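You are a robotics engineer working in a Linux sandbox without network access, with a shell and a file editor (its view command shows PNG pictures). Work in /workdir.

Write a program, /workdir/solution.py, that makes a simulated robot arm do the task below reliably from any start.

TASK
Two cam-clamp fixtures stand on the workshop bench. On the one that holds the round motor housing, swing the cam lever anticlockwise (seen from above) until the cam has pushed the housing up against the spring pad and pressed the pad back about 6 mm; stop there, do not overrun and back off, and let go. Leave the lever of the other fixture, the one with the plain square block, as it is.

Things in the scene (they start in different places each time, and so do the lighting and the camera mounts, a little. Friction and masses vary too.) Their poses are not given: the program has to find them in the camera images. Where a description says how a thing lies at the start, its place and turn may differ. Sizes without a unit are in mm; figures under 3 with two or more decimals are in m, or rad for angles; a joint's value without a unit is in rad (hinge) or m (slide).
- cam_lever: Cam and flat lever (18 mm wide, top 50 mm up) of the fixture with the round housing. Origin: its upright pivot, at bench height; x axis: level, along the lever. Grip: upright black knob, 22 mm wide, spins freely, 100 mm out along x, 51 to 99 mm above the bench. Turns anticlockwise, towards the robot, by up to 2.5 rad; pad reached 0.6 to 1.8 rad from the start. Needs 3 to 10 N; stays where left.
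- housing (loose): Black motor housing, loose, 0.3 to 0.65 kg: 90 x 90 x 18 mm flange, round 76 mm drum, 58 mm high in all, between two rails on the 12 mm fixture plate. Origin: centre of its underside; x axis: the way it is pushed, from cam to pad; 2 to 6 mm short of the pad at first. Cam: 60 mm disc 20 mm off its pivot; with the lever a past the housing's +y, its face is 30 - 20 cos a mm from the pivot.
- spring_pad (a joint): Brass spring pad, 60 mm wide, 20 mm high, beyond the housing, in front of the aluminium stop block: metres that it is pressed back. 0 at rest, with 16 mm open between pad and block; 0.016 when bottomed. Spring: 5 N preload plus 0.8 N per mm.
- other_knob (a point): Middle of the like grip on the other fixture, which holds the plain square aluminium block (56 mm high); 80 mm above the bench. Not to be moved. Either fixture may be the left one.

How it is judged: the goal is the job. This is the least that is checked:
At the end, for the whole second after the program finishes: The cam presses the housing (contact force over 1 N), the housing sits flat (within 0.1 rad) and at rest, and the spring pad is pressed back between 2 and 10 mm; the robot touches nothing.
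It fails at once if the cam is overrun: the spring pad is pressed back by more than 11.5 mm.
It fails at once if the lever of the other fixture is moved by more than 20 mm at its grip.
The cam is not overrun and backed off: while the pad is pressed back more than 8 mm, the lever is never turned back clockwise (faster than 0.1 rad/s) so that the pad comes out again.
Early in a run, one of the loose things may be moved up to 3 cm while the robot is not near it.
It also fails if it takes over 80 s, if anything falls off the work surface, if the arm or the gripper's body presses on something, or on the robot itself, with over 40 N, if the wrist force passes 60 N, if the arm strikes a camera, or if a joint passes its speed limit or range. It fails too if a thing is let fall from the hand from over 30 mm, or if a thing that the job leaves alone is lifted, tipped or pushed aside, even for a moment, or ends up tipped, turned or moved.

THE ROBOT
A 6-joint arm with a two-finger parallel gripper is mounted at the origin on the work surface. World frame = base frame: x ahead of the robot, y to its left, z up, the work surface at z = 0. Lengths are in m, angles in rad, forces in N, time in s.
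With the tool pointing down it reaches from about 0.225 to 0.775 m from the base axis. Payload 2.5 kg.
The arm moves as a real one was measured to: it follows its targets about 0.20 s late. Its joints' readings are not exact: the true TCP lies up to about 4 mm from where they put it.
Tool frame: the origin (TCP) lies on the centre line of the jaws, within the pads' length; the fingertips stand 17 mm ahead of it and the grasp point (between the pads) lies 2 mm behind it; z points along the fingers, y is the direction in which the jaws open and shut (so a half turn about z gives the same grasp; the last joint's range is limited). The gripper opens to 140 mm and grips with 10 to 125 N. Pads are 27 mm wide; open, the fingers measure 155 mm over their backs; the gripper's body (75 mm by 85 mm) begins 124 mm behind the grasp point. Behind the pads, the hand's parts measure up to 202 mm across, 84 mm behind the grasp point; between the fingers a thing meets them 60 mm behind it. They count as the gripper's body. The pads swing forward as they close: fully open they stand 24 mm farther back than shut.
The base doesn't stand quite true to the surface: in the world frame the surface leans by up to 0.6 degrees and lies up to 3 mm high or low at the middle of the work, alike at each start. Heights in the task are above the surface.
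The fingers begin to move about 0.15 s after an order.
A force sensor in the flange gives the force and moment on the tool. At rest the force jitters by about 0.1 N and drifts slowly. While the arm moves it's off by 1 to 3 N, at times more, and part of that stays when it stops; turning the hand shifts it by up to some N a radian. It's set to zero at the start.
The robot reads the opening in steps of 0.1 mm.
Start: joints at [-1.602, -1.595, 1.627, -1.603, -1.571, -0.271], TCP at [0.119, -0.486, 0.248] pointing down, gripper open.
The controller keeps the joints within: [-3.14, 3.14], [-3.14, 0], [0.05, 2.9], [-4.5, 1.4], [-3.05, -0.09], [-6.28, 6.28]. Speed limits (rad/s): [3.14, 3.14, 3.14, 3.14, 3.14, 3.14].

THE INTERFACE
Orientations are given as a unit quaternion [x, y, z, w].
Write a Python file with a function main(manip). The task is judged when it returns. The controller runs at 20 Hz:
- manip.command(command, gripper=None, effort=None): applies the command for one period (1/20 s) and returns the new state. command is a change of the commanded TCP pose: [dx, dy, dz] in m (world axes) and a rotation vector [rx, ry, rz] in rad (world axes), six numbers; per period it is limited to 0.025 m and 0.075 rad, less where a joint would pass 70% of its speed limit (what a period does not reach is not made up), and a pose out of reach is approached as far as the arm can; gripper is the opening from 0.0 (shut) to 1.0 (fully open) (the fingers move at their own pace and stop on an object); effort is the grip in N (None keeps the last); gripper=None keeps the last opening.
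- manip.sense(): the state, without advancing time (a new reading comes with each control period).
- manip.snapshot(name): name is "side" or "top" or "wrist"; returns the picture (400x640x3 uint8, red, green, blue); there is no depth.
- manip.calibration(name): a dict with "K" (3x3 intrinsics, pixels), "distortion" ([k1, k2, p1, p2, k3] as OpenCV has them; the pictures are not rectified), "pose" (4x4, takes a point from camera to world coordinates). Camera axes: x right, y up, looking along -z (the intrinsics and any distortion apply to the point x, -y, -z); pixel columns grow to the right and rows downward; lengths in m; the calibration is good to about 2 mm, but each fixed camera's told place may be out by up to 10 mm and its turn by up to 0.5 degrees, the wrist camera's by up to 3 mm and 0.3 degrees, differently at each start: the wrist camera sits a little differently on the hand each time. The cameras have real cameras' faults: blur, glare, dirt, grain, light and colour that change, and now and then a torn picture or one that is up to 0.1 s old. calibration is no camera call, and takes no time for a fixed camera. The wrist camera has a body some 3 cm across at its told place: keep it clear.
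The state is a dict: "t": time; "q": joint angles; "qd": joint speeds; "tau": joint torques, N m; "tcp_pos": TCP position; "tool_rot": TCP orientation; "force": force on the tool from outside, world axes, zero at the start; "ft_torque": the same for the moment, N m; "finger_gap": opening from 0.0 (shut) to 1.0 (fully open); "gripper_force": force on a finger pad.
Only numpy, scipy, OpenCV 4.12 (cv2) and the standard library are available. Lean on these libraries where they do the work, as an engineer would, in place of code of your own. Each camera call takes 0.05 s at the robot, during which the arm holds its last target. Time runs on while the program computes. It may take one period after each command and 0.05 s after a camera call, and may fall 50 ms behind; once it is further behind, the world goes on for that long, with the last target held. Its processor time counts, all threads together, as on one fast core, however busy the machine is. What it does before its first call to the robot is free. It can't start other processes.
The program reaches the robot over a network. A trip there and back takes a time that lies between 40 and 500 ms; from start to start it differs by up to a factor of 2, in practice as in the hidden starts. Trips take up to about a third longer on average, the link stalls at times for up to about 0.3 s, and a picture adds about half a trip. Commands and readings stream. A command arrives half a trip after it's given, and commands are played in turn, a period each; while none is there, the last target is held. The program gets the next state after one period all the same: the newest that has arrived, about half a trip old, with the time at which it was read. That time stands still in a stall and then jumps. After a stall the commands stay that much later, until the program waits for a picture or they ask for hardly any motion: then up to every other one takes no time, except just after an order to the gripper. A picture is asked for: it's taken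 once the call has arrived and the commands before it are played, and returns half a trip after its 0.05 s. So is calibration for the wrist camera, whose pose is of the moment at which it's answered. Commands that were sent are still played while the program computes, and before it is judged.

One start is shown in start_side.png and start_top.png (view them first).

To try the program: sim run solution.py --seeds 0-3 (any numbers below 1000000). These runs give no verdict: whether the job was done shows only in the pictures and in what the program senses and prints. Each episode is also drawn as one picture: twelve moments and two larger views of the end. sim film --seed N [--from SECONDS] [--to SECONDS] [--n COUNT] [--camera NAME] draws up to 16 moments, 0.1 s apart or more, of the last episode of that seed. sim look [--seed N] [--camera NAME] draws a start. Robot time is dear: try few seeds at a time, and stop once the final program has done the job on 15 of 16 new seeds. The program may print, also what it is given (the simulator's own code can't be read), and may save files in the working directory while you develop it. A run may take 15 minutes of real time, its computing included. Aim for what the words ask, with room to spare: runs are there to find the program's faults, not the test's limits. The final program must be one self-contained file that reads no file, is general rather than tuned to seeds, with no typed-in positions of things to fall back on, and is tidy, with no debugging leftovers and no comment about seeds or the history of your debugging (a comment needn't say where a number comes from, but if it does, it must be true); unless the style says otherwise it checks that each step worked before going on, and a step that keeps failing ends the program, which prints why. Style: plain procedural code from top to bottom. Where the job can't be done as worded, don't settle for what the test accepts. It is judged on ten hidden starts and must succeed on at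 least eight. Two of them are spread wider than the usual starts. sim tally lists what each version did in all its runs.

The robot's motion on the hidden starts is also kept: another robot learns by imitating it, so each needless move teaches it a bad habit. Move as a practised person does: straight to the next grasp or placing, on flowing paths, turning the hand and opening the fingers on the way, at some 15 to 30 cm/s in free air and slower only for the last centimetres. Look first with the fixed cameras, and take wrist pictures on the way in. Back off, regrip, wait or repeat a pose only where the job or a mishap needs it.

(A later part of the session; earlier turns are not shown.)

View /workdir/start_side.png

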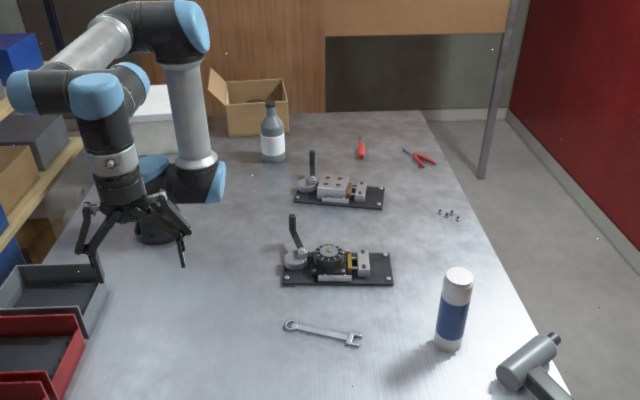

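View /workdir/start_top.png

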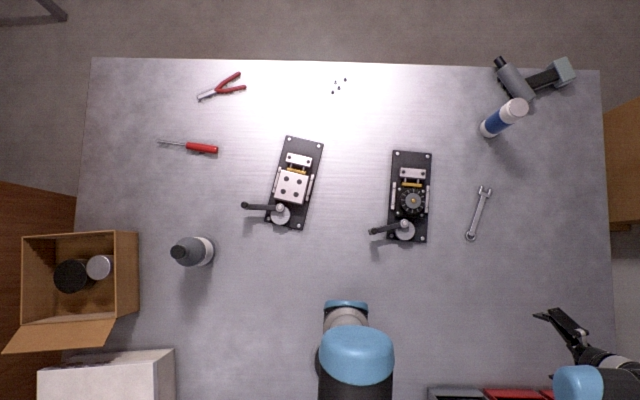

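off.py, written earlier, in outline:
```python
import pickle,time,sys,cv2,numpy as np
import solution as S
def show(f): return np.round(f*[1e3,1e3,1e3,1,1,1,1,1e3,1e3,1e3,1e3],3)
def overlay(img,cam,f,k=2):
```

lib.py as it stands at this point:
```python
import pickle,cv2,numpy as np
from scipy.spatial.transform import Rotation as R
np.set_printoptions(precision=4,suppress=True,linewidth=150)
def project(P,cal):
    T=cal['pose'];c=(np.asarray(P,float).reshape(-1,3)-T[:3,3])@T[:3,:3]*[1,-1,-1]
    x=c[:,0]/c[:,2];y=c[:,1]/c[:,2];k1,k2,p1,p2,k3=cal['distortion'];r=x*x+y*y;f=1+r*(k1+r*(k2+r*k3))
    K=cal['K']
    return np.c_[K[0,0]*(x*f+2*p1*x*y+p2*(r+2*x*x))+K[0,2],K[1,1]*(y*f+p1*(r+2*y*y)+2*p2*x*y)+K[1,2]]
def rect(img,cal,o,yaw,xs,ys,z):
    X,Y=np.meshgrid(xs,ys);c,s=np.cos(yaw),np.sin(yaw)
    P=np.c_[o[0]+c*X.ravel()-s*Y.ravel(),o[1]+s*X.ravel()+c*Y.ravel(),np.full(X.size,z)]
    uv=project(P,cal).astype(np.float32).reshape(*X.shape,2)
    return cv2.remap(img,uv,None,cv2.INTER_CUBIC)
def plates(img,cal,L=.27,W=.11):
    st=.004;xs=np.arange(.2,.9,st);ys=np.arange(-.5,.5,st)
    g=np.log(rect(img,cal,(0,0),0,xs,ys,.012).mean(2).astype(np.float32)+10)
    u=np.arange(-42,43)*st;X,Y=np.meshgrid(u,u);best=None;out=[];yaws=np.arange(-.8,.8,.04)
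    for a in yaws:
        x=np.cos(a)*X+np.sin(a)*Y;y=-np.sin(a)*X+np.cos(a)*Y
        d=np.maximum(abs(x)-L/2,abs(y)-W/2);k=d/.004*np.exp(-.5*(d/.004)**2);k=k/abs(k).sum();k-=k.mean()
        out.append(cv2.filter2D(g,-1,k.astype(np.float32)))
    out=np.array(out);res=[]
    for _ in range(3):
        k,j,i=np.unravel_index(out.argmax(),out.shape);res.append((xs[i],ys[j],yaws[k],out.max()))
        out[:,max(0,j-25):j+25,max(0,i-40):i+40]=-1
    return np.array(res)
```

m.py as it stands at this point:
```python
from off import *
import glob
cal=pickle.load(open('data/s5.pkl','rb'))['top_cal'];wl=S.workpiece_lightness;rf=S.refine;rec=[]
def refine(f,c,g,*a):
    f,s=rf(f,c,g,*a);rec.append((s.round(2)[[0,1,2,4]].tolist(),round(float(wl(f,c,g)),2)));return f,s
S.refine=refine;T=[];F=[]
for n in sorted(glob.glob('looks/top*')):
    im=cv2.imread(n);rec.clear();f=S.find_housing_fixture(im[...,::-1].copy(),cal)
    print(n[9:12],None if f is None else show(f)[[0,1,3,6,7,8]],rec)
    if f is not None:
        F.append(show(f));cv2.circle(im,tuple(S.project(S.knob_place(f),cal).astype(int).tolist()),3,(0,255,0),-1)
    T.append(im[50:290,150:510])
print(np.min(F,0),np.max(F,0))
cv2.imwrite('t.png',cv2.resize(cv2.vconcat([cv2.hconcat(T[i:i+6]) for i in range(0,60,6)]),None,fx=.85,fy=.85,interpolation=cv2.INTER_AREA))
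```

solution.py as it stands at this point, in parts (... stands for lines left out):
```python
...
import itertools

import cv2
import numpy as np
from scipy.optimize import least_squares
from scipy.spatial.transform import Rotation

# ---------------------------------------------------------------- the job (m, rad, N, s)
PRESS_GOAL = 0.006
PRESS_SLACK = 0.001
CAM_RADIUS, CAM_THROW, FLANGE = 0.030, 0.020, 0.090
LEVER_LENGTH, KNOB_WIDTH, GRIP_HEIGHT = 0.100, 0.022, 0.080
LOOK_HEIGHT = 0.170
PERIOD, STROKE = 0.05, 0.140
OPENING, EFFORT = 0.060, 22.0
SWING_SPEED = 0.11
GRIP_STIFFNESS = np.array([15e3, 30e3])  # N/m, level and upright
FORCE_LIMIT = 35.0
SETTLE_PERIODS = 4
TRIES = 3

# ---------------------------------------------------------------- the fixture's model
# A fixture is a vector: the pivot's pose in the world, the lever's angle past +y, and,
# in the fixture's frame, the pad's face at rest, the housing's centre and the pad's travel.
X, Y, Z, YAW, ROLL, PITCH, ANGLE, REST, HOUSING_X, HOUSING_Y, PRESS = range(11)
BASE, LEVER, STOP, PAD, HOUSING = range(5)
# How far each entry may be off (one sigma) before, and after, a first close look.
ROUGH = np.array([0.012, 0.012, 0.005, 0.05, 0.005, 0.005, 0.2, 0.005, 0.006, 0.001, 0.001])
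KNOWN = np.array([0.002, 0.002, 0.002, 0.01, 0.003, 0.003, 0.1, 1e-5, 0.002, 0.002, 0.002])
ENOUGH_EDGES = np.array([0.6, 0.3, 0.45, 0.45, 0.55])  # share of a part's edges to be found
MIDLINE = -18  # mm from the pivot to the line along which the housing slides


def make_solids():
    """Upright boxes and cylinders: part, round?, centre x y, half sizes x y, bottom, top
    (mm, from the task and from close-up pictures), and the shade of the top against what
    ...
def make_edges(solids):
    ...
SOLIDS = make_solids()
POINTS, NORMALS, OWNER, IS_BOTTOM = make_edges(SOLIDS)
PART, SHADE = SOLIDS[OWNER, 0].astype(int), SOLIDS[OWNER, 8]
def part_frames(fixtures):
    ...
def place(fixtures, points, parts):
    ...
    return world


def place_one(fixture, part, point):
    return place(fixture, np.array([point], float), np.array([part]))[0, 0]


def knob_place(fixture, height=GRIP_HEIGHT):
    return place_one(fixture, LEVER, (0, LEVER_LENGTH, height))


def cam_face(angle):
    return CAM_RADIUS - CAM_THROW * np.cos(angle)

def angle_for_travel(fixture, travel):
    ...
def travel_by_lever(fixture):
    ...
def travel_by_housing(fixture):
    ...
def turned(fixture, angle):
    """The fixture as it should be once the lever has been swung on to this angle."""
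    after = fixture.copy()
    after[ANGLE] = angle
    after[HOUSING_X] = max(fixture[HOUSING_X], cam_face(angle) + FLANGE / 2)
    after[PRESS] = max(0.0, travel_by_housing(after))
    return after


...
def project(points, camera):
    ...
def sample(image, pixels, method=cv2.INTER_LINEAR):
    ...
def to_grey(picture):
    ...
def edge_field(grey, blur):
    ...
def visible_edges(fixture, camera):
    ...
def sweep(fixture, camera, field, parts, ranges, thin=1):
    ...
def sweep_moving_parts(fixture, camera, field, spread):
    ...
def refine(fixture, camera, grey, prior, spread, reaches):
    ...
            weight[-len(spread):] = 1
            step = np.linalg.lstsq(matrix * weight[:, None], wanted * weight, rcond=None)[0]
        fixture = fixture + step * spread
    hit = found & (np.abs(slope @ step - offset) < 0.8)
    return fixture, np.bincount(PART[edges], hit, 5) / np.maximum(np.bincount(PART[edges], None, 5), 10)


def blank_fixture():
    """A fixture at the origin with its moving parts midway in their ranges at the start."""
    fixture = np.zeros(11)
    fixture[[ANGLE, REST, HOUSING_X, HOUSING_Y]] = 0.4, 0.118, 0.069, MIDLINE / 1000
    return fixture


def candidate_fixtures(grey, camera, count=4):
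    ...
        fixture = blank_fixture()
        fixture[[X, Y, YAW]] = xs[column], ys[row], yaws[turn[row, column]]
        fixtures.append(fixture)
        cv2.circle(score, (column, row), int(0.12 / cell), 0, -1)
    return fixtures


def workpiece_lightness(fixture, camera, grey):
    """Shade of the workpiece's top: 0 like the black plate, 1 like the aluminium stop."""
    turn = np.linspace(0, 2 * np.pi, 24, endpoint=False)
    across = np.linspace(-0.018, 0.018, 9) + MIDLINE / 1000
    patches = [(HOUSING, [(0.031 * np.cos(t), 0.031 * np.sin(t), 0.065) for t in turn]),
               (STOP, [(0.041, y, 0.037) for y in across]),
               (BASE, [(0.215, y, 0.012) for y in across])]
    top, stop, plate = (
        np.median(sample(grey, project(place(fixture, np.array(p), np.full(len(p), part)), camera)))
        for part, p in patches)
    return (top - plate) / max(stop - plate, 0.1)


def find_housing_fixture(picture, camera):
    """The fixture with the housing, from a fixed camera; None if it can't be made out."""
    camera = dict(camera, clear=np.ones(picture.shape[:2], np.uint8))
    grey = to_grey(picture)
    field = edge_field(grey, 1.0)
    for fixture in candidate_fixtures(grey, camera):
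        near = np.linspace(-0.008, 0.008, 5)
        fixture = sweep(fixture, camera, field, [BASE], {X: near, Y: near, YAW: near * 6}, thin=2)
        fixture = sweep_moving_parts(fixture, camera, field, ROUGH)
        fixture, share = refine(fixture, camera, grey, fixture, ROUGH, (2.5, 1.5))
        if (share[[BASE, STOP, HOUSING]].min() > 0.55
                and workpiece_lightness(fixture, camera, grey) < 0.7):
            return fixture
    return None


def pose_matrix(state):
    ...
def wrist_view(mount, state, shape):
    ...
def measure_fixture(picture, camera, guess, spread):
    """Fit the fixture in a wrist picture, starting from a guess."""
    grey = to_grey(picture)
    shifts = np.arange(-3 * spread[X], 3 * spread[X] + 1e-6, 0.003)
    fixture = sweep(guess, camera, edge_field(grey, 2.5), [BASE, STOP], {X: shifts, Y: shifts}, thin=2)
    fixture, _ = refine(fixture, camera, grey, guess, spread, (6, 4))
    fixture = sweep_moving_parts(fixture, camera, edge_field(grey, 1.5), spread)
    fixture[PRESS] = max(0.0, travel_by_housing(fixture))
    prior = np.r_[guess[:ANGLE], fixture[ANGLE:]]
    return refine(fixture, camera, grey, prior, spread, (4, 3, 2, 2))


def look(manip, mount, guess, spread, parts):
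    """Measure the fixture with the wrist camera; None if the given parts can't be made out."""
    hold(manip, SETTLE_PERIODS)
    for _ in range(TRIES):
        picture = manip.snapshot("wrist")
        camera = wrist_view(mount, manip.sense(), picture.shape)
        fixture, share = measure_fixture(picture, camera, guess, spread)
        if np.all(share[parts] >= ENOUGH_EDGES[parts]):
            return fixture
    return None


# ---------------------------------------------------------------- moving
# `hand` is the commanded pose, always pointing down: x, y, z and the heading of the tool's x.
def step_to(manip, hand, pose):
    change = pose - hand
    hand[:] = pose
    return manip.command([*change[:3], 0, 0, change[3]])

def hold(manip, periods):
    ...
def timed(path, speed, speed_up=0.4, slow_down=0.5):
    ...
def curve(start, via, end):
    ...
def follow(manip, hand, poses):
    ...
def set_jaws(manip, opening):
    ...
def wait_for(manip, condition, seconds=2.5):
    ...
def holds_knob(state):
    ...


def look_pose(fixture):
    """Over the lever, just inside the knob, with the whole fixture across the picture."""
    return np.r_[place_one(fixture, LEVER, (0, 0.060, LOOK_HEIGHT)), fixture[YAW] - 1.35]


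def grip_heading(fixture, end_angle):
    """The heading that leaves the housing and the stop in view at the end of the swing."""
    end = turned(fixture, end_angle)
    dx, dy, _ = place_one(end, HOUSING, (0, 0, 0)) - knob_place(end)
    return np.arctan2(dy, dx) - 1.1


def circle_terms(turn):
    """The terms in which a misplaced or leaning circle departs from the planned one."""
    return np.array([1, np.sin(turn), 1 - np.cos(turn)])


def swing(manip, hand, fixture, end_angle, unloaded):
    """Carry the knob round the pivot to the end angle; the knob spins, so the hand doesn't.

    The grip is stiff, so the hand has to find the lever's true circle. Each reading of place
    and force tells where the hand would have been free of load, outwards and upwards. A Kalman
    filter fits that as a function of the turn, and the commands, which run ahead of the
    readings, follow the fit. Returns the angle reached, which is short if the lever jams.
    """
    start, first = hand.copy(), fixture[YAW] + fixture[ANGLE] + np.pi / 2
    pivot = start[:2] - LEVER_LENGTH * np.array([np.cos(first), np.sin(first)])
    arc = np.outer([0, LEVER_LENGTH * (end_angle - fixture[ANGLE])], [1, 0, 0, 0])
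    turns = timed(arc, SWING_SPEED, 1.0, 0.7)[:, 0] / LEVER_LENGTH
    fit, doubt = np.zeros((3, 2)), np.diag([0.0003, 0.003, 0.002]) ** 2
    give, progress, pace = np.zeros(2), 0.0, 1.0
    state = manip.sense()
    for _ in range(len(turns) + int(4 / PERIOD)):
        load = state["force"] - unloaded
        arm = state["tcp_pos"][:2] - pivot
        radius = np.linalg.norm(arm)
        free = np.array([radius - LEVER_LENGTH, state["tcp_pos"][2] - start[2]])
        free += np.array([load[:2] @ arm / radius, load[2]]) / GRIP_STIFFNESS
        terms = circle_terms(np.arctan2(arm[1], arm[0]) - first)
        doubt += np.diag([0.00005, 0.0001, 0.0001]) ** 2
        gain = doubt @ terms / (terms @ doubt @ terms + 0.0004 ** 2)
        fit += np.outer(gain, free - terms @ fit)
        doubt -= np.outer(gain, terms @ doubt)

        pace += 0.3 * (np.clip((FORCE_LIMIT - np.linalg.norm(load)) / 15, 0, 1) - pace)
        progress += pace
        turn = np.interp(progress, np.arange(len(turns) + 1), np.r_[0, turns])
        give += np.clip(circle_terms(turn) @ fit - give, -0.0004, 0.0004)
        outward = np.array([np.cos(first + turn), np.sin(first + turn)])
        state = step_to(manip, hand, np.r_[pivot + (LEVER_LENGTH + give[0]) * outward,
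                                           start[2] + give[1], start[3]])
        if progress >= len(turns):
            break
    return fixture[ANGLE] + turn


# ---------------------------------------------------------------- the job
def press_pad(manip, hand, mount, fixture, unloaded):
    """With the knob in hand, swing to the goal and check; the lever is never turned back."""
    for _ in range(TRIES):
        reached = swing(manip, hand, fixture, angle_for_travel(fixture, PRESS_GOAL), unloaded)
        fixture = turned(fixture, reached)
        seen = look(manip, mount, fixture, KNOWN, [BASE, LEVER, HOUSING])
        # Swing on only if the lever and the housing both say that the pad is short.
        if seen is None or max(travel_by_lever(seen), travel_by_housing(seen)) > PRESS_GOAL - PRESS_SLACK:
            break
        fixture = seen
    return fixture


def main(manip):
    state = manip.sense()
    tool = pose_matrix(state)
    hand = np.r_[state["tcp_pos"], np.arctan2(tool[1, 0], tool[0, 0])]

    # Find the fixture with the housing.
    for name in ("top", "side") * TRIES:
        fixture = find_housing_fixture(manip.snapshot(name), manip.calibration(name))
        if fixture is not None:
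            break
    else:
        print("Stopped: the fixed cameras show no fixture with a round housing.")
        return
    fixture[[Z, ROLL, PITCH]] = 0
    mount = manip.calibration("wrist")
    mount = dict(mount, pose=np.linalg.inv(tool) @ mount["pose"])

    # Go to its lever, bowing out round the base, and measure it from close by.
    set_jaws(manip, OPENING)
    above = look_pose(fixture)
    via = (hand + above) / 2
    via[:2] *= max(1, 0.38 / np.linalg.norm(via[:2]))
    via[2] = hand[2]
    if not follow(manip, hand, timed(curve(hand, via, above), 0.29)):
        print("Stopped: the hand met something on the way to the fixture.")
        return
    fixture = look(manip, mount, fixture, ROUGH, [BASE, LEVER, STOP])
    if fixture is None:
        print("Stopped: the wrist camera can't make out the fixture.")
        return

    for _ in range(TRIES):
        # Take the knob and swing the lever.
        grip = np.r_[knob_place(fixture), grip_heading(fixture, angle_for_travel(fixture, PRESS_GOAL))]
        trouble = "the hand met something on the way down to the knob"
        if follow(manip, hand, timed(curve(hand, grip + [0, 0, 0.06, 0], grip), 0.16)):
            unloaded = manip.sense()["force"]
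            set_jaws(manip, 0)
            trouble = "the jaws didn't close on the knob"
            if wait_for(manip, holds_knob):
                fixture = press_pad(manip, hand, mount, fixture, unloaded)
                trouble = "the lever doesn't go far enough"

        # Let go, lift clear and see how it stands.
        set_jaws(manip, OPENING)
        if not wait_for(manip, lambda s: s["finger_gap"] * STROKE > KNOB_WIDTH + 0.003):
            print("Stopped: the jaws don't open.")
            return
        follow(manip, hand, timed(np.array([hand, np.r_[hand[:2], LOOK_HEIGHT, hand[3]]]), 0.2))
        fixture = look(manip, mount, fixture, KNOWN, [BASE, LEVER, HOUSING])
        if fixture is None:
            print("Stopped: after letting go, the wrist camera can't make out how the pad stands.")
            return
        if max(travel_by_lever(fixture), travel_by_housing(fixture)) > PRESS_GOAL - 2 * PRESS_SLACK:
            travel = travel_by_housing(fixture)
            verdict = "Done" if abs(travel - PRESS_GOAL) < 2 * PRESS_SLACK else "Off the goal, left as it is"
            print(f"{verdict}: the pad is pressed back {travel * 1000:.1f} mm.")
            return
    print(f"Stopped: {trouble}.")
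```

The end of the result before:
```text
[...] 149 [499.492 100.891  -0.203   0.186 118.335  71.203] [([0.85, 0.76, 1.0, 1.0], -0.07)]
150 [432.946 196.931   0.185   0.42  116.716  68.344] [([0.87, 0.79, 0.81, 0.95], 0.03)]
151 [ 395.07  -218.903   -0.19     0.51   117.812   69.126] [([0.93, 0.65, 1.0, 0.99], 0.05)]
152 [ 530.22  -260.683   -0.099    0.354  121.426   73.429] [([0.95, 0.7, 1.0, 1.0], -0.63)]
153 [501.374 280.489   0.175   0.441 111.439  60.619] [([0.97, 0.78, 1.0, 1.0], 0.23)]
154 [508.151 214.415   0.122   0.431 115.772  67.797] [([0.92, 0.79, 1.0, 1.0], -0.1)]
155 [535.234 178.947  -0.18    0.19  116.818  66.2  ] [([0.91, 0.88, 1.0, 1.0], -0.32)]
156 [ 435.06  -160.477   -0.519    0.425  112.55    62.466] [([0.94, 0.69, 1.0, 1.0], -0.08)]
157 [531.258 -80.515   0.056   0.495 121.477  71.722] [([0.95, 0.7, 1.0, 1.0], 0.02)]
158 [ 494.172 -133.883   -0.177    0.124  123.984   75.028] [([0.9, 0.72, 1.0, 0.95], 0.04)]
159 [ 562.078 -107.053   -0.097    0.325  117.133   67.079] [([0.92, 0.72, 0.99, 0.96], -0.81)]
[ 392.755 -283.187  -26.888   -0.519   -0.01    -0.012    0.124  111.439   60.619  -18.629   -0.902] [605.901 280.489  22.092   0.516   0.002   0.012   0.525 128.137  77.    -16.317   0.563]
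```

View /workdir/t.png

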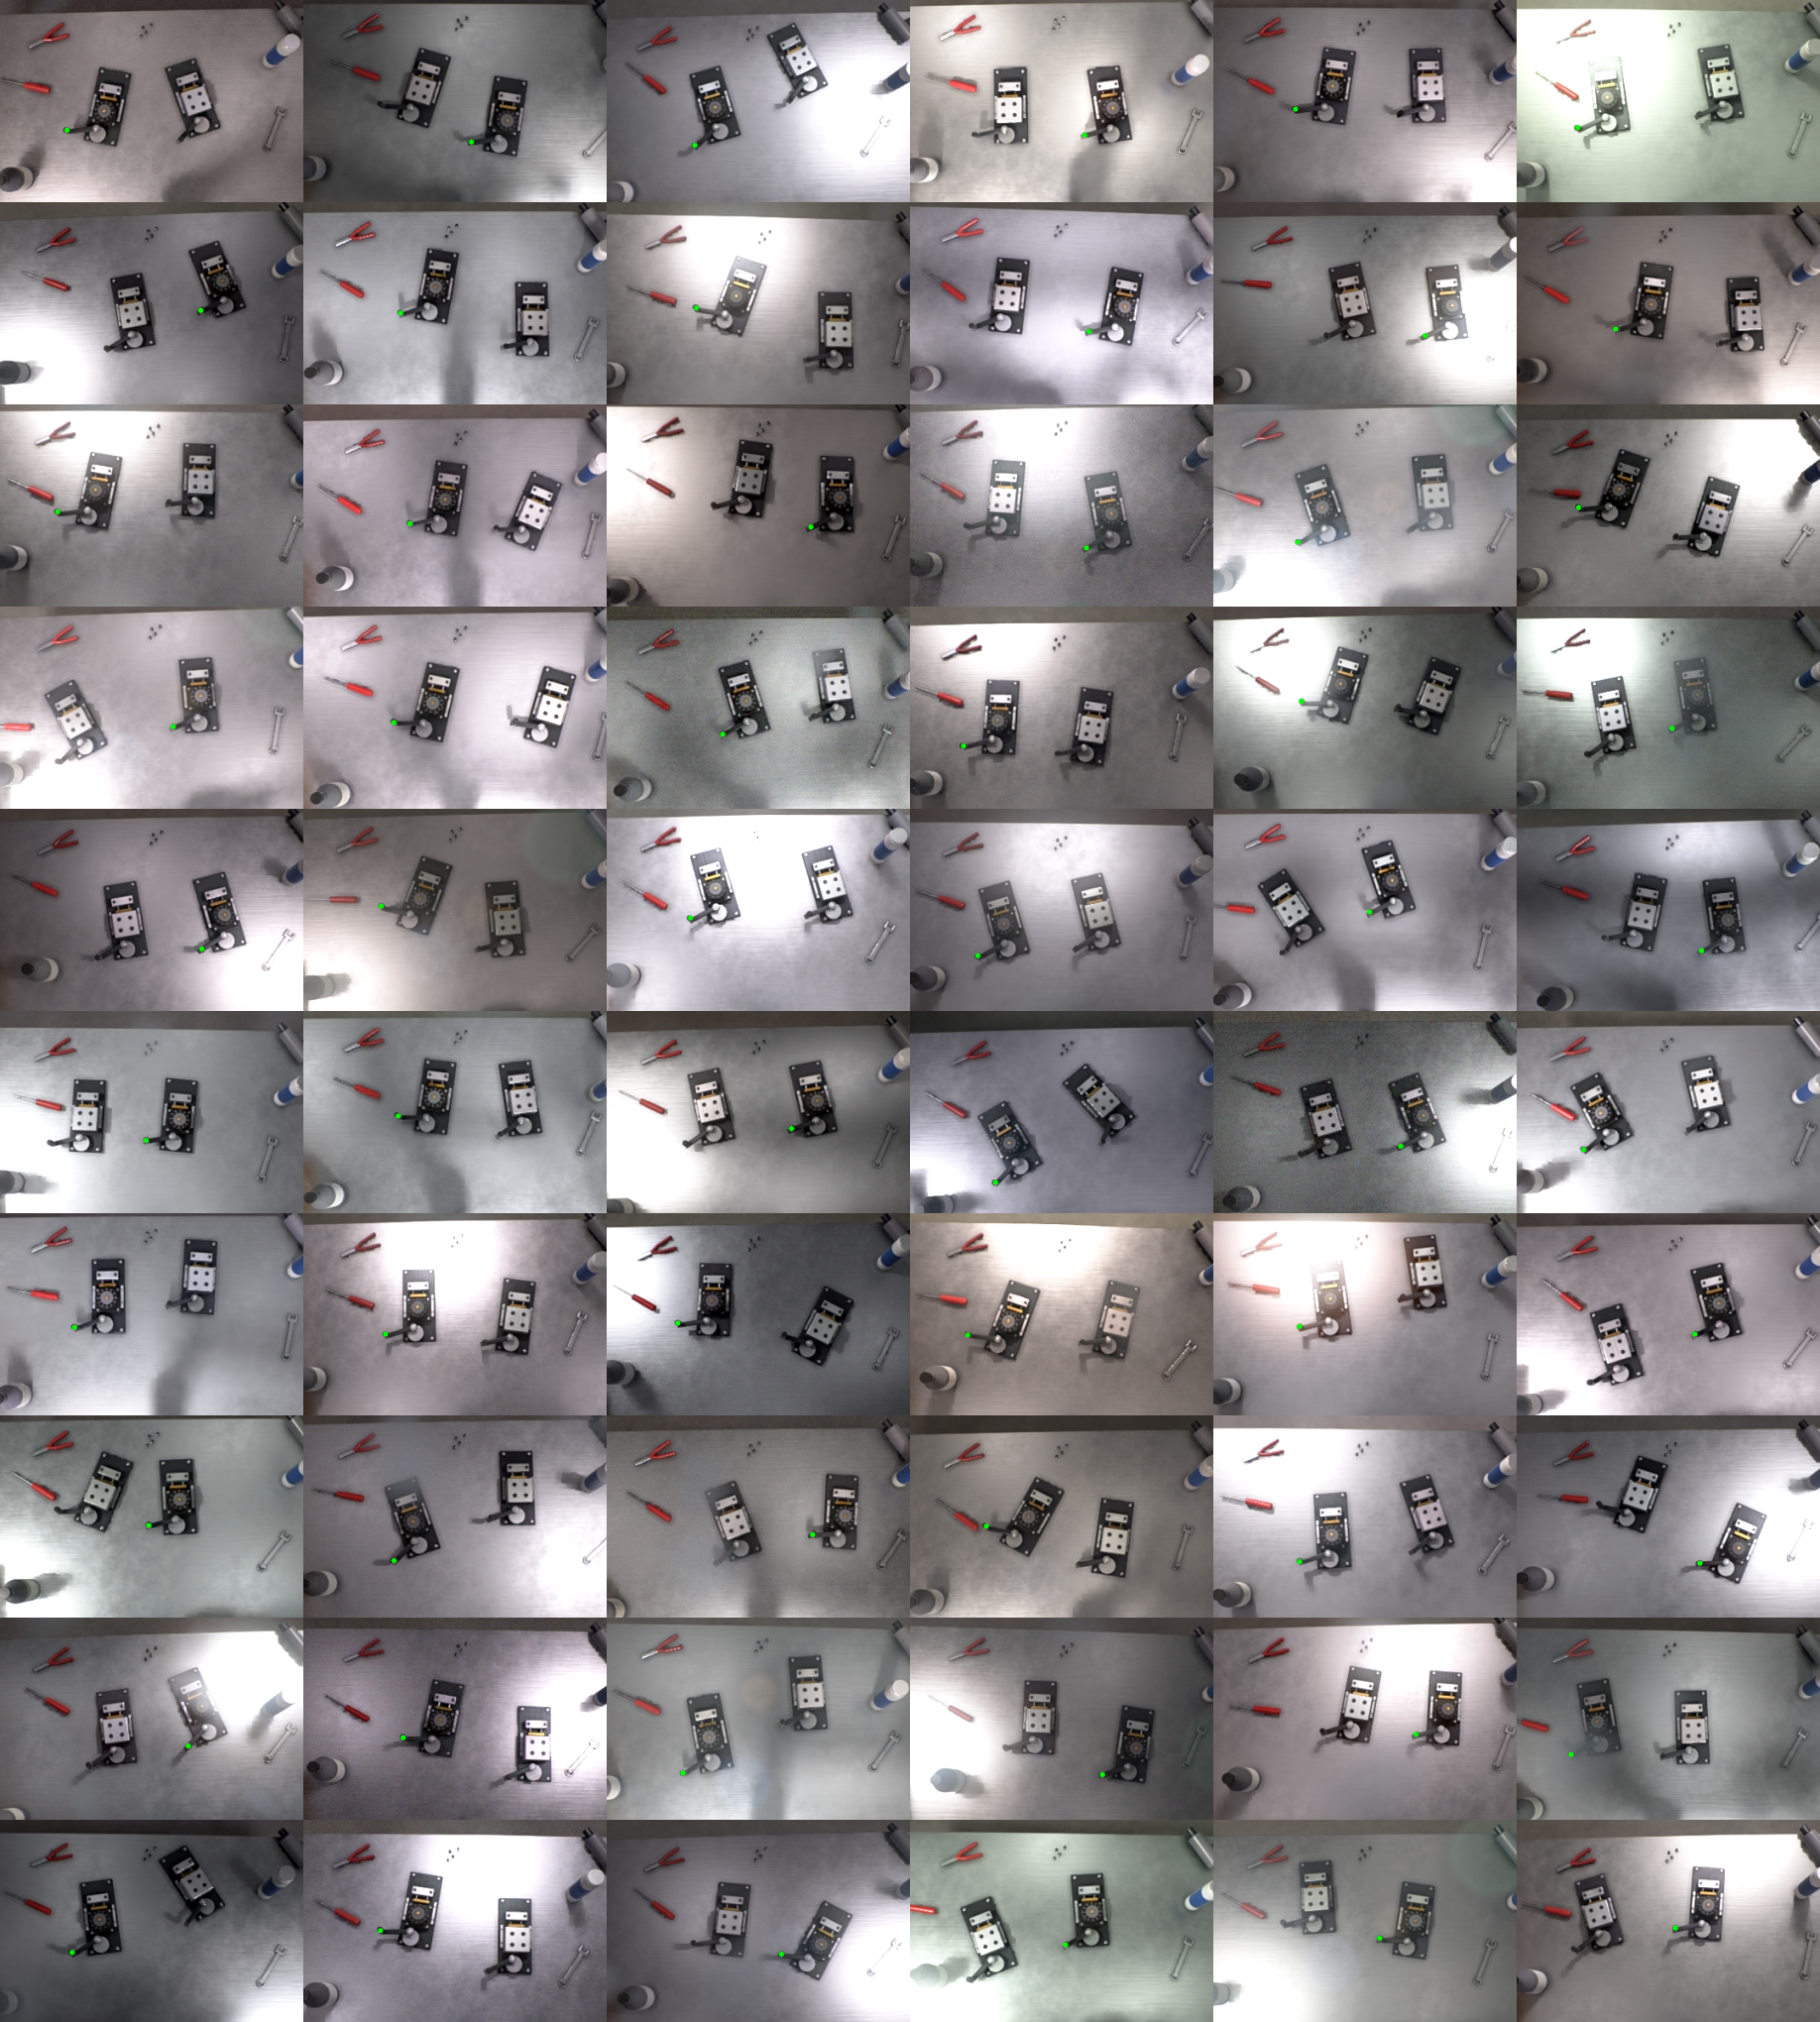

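```bash
cd /workdir; cat > m.py <<'E'
from off import *
from lib import rect
cal=pickle.load(open('data/s5.pkl','rb'))['top_cal'];T=[]
for n in (135,133,153,121,127,105,150,143):
    im=cv2.imread(f'looks/top{n}.png');f=S.find_housing_fixture(im[...,::-1].copy(),cal)
    r=rect(im,cal,(0,0),0,np.arange(.15,.6,.001),np.arange(.6,.1,-.001),0.).copy()
    k=S.knob_place(f);c=(int((k[0]-.15)*1e3),int((.6-k[1])*1e3));cv2.circle(r,c,75,(0,255,0),1);cv2.circle(r,c,3,(0,255,0),-1);cv2.putText(r,str(n),(5,20),0,.7,(0,0,255),2);T.append(r[:500,:450])
cv2.imwrite('t.png',cv2.vconcat([cv2.hconcat(T[:4]),cv2.hconcat(T[4:])]))
E
python3 m.py
```

View /workdir/t.png

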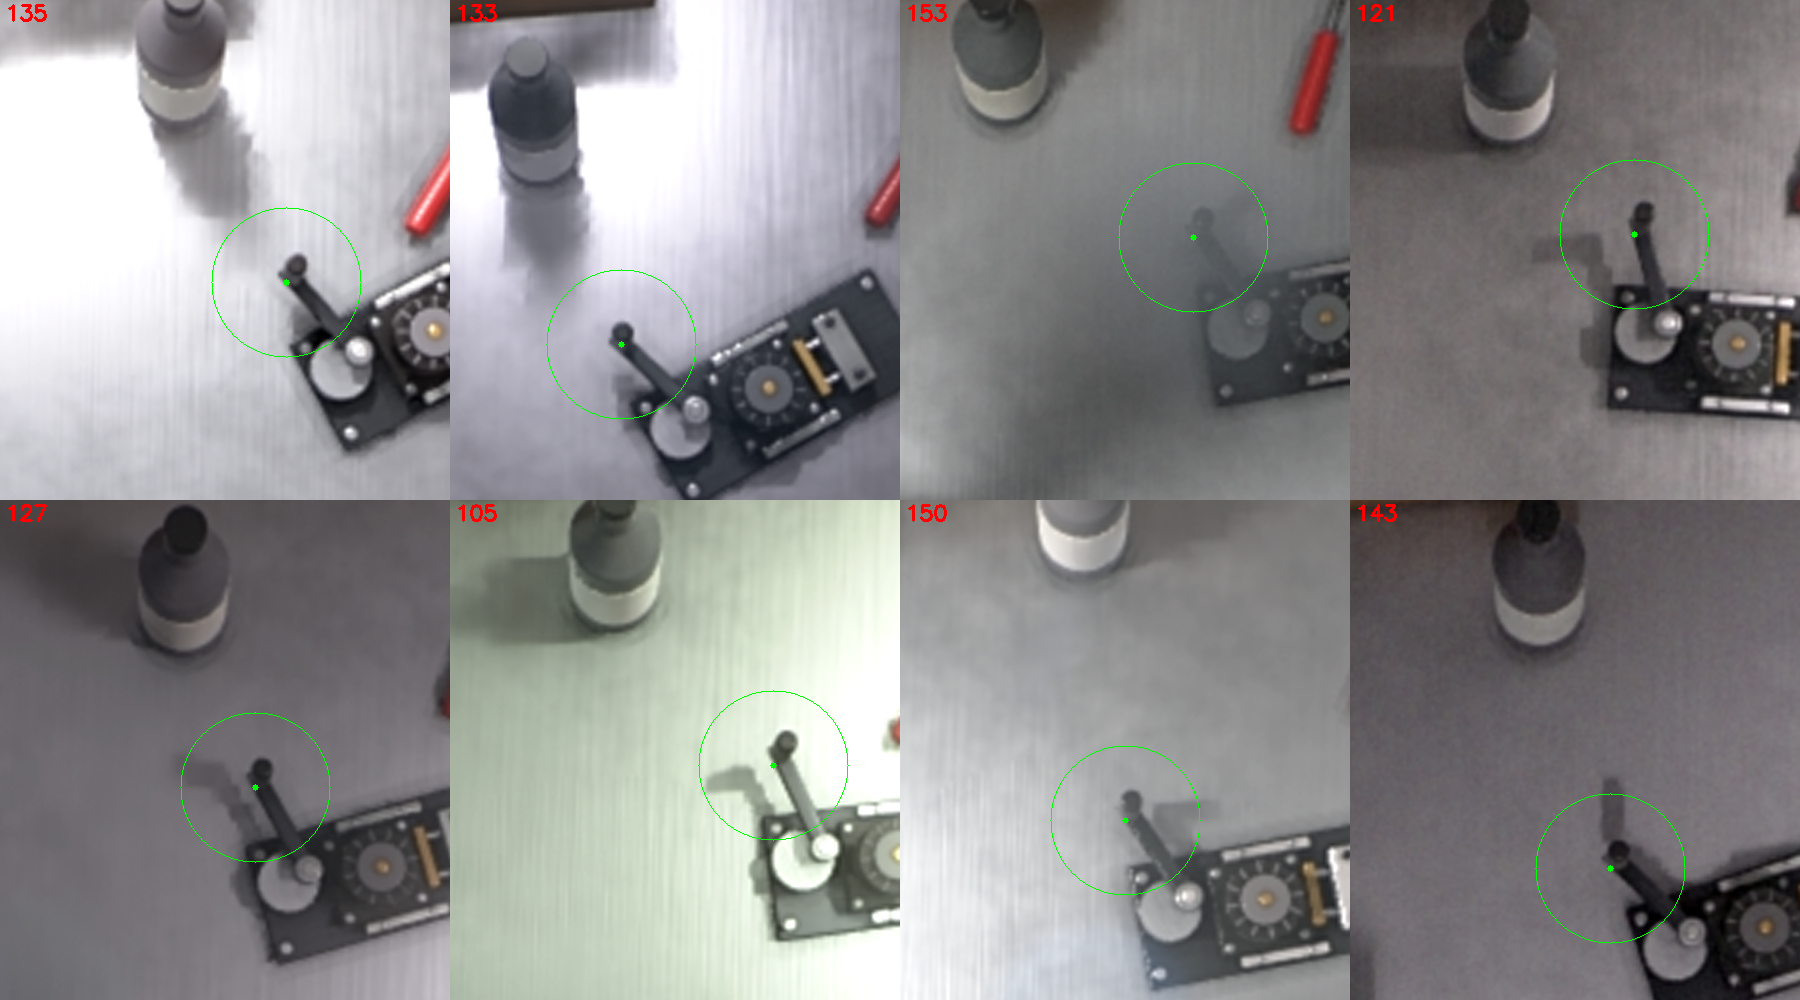

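```bash
cd /workdir; python3 - <<'E'
s=open('solution.py').read()
def rep(a,b):
    global s
    assert s.count(a)==1,a
    s=s.replace(a,b)
i=s.index('def workpiece_lightness');j=s.index('def find_housing_fixture');s=s[:i]+s[j:]
rep('''        if (share[[BASE, STOP, HOUSING]].min() > 0.55
                and workpiece_lightness(fixture, camera, grey) < 0.7):
''','''        if enough_found(share, [BASE, STOP, HOUSING]):
''')
rep('def blank_fixture','''def enough_found(share, parts):
    return np.all(share[parts] >= ENOUGH_EDGES[parts])


def blank_fixture''')
rep("if np.all(share[parts] >= ENOUGH_EDGES[parts]):","if enough_found(share, parts):")
rep("np.array([0.6, 0.3, 0.45, 0.45, 0.55])  # share of a part's edges to be found","np.array([0.55, 0.3, 0.45, 0.45, 0.65])")
rep("ENOUGH_EDGES = np.array","# The share of each part's edges that has to be found for a fit to be trusted.\nENOUGH_EDGES = np.array")
rep("0.2, 0.005, 0.006, 0.001, 0.001]","0.2, 0.005, 0.009, 0.002, 0.001]")
rep("    fixture[PRESS] = max(0.0, travel_by_housing(fixture))\n","    fixture[PRESS] = max(0.0, travel_by_lever(fixture))\n")
rep('''    after[HOUSING_X] = max(fixture[HOUSING_X], cam_face(angle) + FLANGE / 2)
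    after[PRESS] = max(0.0, travel_by_housing(after))
''','''    after[PRESS] = max(0.0, travel_by_lever(after))
    after[HOUSING_X] = max(min(fixture[HOUSING_X], fixture[REST] - FLANGE / 2),
                           cam_face(angle) + FLANGE / 2)
''')
i=s.index('def look(');j=s.index('# ---------------------------------------------------------------- moving');look=s[i:j];s=s[:i]+s[j:]
rep('def press_pad',look+'''def short_of_goal(fixture, slack):
    """Do the lever and the housing both say that the pad isn't far enough back?"""
    return max(travel_by_lever(fixture), travel_by_housing(fixture)) < PRESS_GOAL - slack


def press_pad''')
i=s.index("        reached = swing(");j=s.index("        fixture = seen")
s=s[:i]+'''        goal = angle_for_travel(fixture, PRESS_GOAL)
        fixture = turned(fixture, swing(manip, hand, fixture, goal, unloaded))
        if fixture[ANGLE] < goal - 0.01:
            break
        seen = look(manip, mount, fixture, KNOWN, [BASE, LEVER, HOUSING])
        if seen is None or not short_of_goal(seen, PRESS_SLACK):
            break
'''+s[j:]
i=s.index("    if not follow(manip, hand, timed(curve(hand, via");j=s.index("    for _ in range(TRIES):\n        # Take")
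s=s[:i]+'''    # The second view is only for when glare or dirt spoils the first.
    for path in (curve(hand, via, above), np.array([above, above + [0, 0, 0.05, 0.4]])):
        if not follow(manip, hand, timed(path, 0.29)):
            print("Stopped: the hand met something on the way to the fixture.")
            return
        seen = look(manip, mount, fixture, ROUGH, [BASE, LEVER, STOP, PAD])
        if seen is not None:
            break
    else:
        print("Stopped: the wrist camera can't make out the fixture.")
        return
    fixture = seen

'''+s[j:]
rep('''        grip = np.r_[knob_place(fixture), grip_heading(fixture, angle_for_travel(fixture, PRESS_GOAL))]
''','''        grip = grip_pose(fixture)
''')
i=s.index('def grip_heading');j=s.index('def circle_terms')
s=s[:i]+'''def grip_pose(fixture):
    """On the knob, turned so that the housing will be in view at the end of the swing."""
    end = turned(fixture, angle_for_travel(fixture, PRESS_GOAL))
    dx, dy, _ = place_one(end, HOUSING, (0, 0, 0)) - knob_place(end)
    return np.r_[knob_place(fixture), np.arctan2(dy, dx) - 1.1]


'''+s[j:]
rep('''def knob_place(fixture, height=GRIP_HEIGHT):
    return place_one(fixture, LEVER, (0, LEVER_LENGTH, height))''','''def knob_place(fixture):
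    return place_one(fixture, LEVER, (0, LEVER_LENGTH, GRIP_HEIGHT))''')
i=s.index("        if max(travel_by_lever(fixture), travel_by_housing(fixture)) > PRESS_GOAL - 2");j=s.index('    print(f"Stopped: {trouble}')
s=s[:i]+'''        if not short_of_goal(fixture, 2 * PRESS_SLACK):
            travel = travel_by_housing(fixture)
            verdict = "Done" if abs(travel - PRESS_GOAL) < 2 * PRESS_SLACK else "Off the goal"
            print(f"{verdict}: the pad is pressed back {travel * 1000:.1f} mm.")
            return
'''+s[j:]
rep("Over the lever, just inside the knob, with","Over the lever, with")
rep("the job (m, rad, N, s)","settings (m, rad, N, s)")
rep("GRIP_STIFFNESS = np.array([15e3, 30e3])  # N/m, level and upright","GRIP_STIFFNESS = np.array([15e3, 30e3])  # N/m, level and upright; rough figures")
rep("def circle_terms","def circle_terms")
rep('''        load = state["force"] - unloaded
''','''        # Update the fit.
        load = state["force"] - unloaded
''')
rep("        pace += 0.3","        # Move on along it, more slowly under a heavy load.\n        pace += 0.3")
open('solution.py','w').write(s)
E
python3 -m pyflakes solution.py 2>/dev/null; python3 mkdev.py
python3 - <<'E'
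s=open('/workdir/dev.py').read()
open('/workdir/f1.py','w').write(s+'''
_sw=swing;N=[0]
def swing(m,h,f,e,u):
    N[0]+=1
    if N[0]==1: _sw(m,h,f,e-.17,u);return e
    return _sw(m,h,f,e,u)
_gp=grip_pose
def grip_pose(f):
    g=_gp(f);a=f[YAW]+f[ANGLE];g[:2]+=.003*np.array([np.cos(a),np.sin(a)]);return g
''')
open('/workdir/f2.py','w').write(s+'''
_sw=swing;N=[0]
def swing(m,h,f,e,u):
    N[0]+=1
    return _sw(m,h,f,e-.4*(N[0]==1),u)
_lk=look;K=[0]
def look(*a):
    K[0]+=1;r=_lk(*a);return None if K[0]==1 else r
''')
E
sim run f1.py --seeds 151; sim run f2.py --seeds 147; sim run dev.py --seeds 133;sim run dev.py --seeds 105; sim run dev.py --seeds 156
```

```text
solution.py:11:1: 'scipy.optimize.least_squares' imported but unused
seed 151: ran (15.49 s, 0.62 s of it while the program computed)
  peaks (forces smoothed over 0.04 s; joint_speed as a share of its limit): {'wrist_N': 55.94, 'joint_speed': 0.25}
  printed:
    fixed [ 409.692 -209.482    4.62    -0.134   -0.003    0.001    0.494  118.768   69.998  -17.761   -0.065]
    t4.2 [ 415.58  -213.73    -1.094   -0.139   -0.004    0.008    0.498  118.871   69.885  -18.045   -0.25 ] [0.99 0.76 0.92 1.   1.  ] housing -4.0 lever -16.4 qd 0.003
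    fit [-0.042  8.298 -3.846  0.537  2.06  -3.019] end 1.647
    t9.6 [ 414.231 -214.517   -0.654   -0.139   -0.006    0.005    1.616  118.871   75.652  -16.542    1.706] [0.9  0.73 0.   0.2  0.97] housing 1.8 lever 2.0 qd 0.002
    fit [ 0.856 -0.484 -0.004  0.567 -0.443 -0.004] end 1.817
    t11.6 [ 414.125 -214.377   -1.177   -0.138   -0.006    0.006    1.813  118.84    79.811  -16.497    5.916] [0.8  0.79 0.   0.6  0.99] housing 6.0 lever 6.0 qd 0.000
    t14.0 [ 413.697 -213.975    0.231   -0.139   -0.006    0.008    1.816  118.902   79.717  -16.525    5.882] [0.97 0.76 0.81 1.   1.  ] housing 5.8 lever 5.9 qd 0.002
    Done: the pad is pressed back 5.8 mm.
    end t 13.9917
    log 93e3f
seed 151 drawn, picture: /workdir/pics/film_21_151.png
1 run
seed 147: ran (18.9 s, 0.48 s of it while the program computed)
  peaks (forces smoothed over 0.04 s; joint_speed as a share of its limit): {'wrist_N': 15.24, 'joint_speed': 0.3}
  printed:
    fixed [ 416.444 -175.674    4.828   -0.431   -0.001   -0.002    0.491  113.022   62.108  -18.512    0.021]
    t3.9 [ 417.2   -173.381   -5.452   -0.43    -0.006    0.005    0.486  113.501   62.207  -18.414   -0.198] [0.95 0.76 0.99 0.97 0.97] housing -6.3 lever -11.2 qd 0.004
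    t5.5 [ 416.516 -174.831   -4.064   -0.423   -0.004    0.005    0.483  113.051   62.13   -18.453    0.058] [0.96 0.74 1.   0.97 0.99] housing -5.9 lever -10.8 qd 0.005
    fit [-0.143  0.405  0.15   0.575  0.864  0.254] end 1.123
    t11.4 [ 416.283 -174.346   -3.231   -0.429   -0.004    0.008    1.124  113.083   66.025  -17.332    0.307] [0.96 0.69 0.91 0.95 0.77] housing -2.1 lever -1.7 qd 0.002
    fit [-0.186  0.525  0.047  0.491  0.606  0.041] end 1.525
    t15.2 [ 416.278 -174.533   -5.227   -0.429   -0.009    0.004    1.51   113.053   73.66   -15.727    5.485] [0.91 0.62 0.   0.3  0.98] housing 5.6 lever 5.7 qd 0.002
    t17.4 [ 415.958 -174.135   -3.574   -0.429   -0.009    0.006    1.517  113.102   73.667  -15.8      5.556] [0.96 0.67 0.89 1.   1.  ] housing 5.6 lever 5.8 qd 0.004
    Done: the pad is pressed back 5.6 mm.
    end t 17.4333
    log fc4ca
seed 147 drawn, picture: /workdir/pics/film_22_147.png
1 run
seed 133: ran (14.14 s, 0.67 s of it while the program computed)
  peaks (forces smoothed over 0.04 s; joint_speed as a share of its limit): {'wrist_N': 21.1, 'joint_speed': 0.26}
  printed:
    fixed [423.584 215.545   3.648   0.521  -0.001   0.001   0.307 120.197  70.341 -17.264  -0.161]
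    t5.3 [417.513 208.48   -0.279   0.526  -0.004   0.016   0.301 120.309  69.787 -17.768  -0.228] [0.96 0.76 0.9  0.94 0.97] housing -5.5 lever -19.4 qd 0.002
    fit [-0.173  1.558 -0.933  0.435  1.233 -0.631] end 1.892
    t10.4 [417.499 208.355  -2.891   0.526  -0.007   0.011   1.887 120.296  81.329 -15.538   6.41 ] [0.74 0.86 0.7  0.6  0.97] housing 6.0 lever 5.9 qd 0.003
    t12.7 [417.541 207.695  -0.483   0.525  -0.006   0.012   1.886 120.341  80.675 -15.502   5.713] [0.8  0.73 0.85 0.85 0.96] housing 5.3 lever 5.9 qd 0.004
    Done: the pad is pressed back 5.3 mm.
    end t 12.675
    log ab723
seed 133 drawn, picture: /workdir/pics/film_23_133.png
1 run
seed 105: ran (14.52 s, 0.45 s of it while the program computed)
  peaks (forces smoothed over 0.04 s; joint_speed as a share of its limit): {'wrist_N': 11.87, 'joint_speed': 0.27}
  printed:
    fixed [524.176 276.961  -3.198   0.161  -0.002   0.001   0.308 118.21   66.006 -18.089  -0.459]
    t5.7 [510.703 261.277  -4.037   0.17   -0.005   0.006   0.306 116.204  65.747 -18.163  -0.064] [0.98 0.79 0.83 1.   1.  ] housing -5.5 lever -15.3 qd 0.002
    fit [-0.012 -1.122  0.49   0.619  0.761  0.505] end 1.681
    t10.6 [509.958 259.762  -5.04    0.168  -0.009   0.006   1.69  116.173  77.471 -15.313   6.68 ] [0.68 0.66 0.3  0.6  0.72] housing 6.3 lever 6.2 qd 0.003
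    t13.0 [509.78  259.593  -2.861   0.17   -0.012   0.007   1.678 116.187  77.16  -15.551   6.173] [0.89 0.71 0.88 1.   0.67] housing 6.0 lever 6.0 qd 0.004
    Done: the pad is pressed back 6.0 mm.
    end t 13.0167
    log 9e08f
seed 105 drawn, picture: /workdir/pics/film_24_105.png
1 run
seed 156: ran (11.7 s, 0.32 s of it while the program computed)
  peaks (forces smoothed over 0.04 s; joint_speed as a share of its limit): {'wrist_N': 12.94, 'joint_speed': 0.31}
  printed:
    fixed [ 452.297 -148.943    2.897   -0.529    0.       0.001    0.429  112.653   62.492  -17.674    0.11 ]
    t3.9 [ 445.676 -139.068   -3.444   -0.53    -0.013    0.003    0.42   113.358   62.705  -17.523   -0.036] [0.94 0.76 0.86 0.94 1.  ] housing -5.7 lever -11.6 qd 0.003
    fit [-0.104  0.602  0.021  0.408  0.885  0.388] end 1.539
    t8.2 [ 445.026 -139.8     -3.609   -0.53    -0.015    0.001    1.519  113.358   73.749  -15.496    5.395] [0.91 0.64 0.   0.3  0.97] housing 5.4 lever 5.6 qd 0.003
    t10.3 [ 444.695 -139.963   -2.045   -0.529   -0.015    0.003    1.525  113.341   73.838  -15.549    5.583] [0.95 0.64 0.9  1.   1.  ] housing 5.5 lever 5.7 qd 0.005
    Done: the pad is pressed back 5.5 mm.
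    end t 10.2667
    log 8632d
seed 156 drawn, picture: /workdir/pics/film_25_156.png
1 run
```

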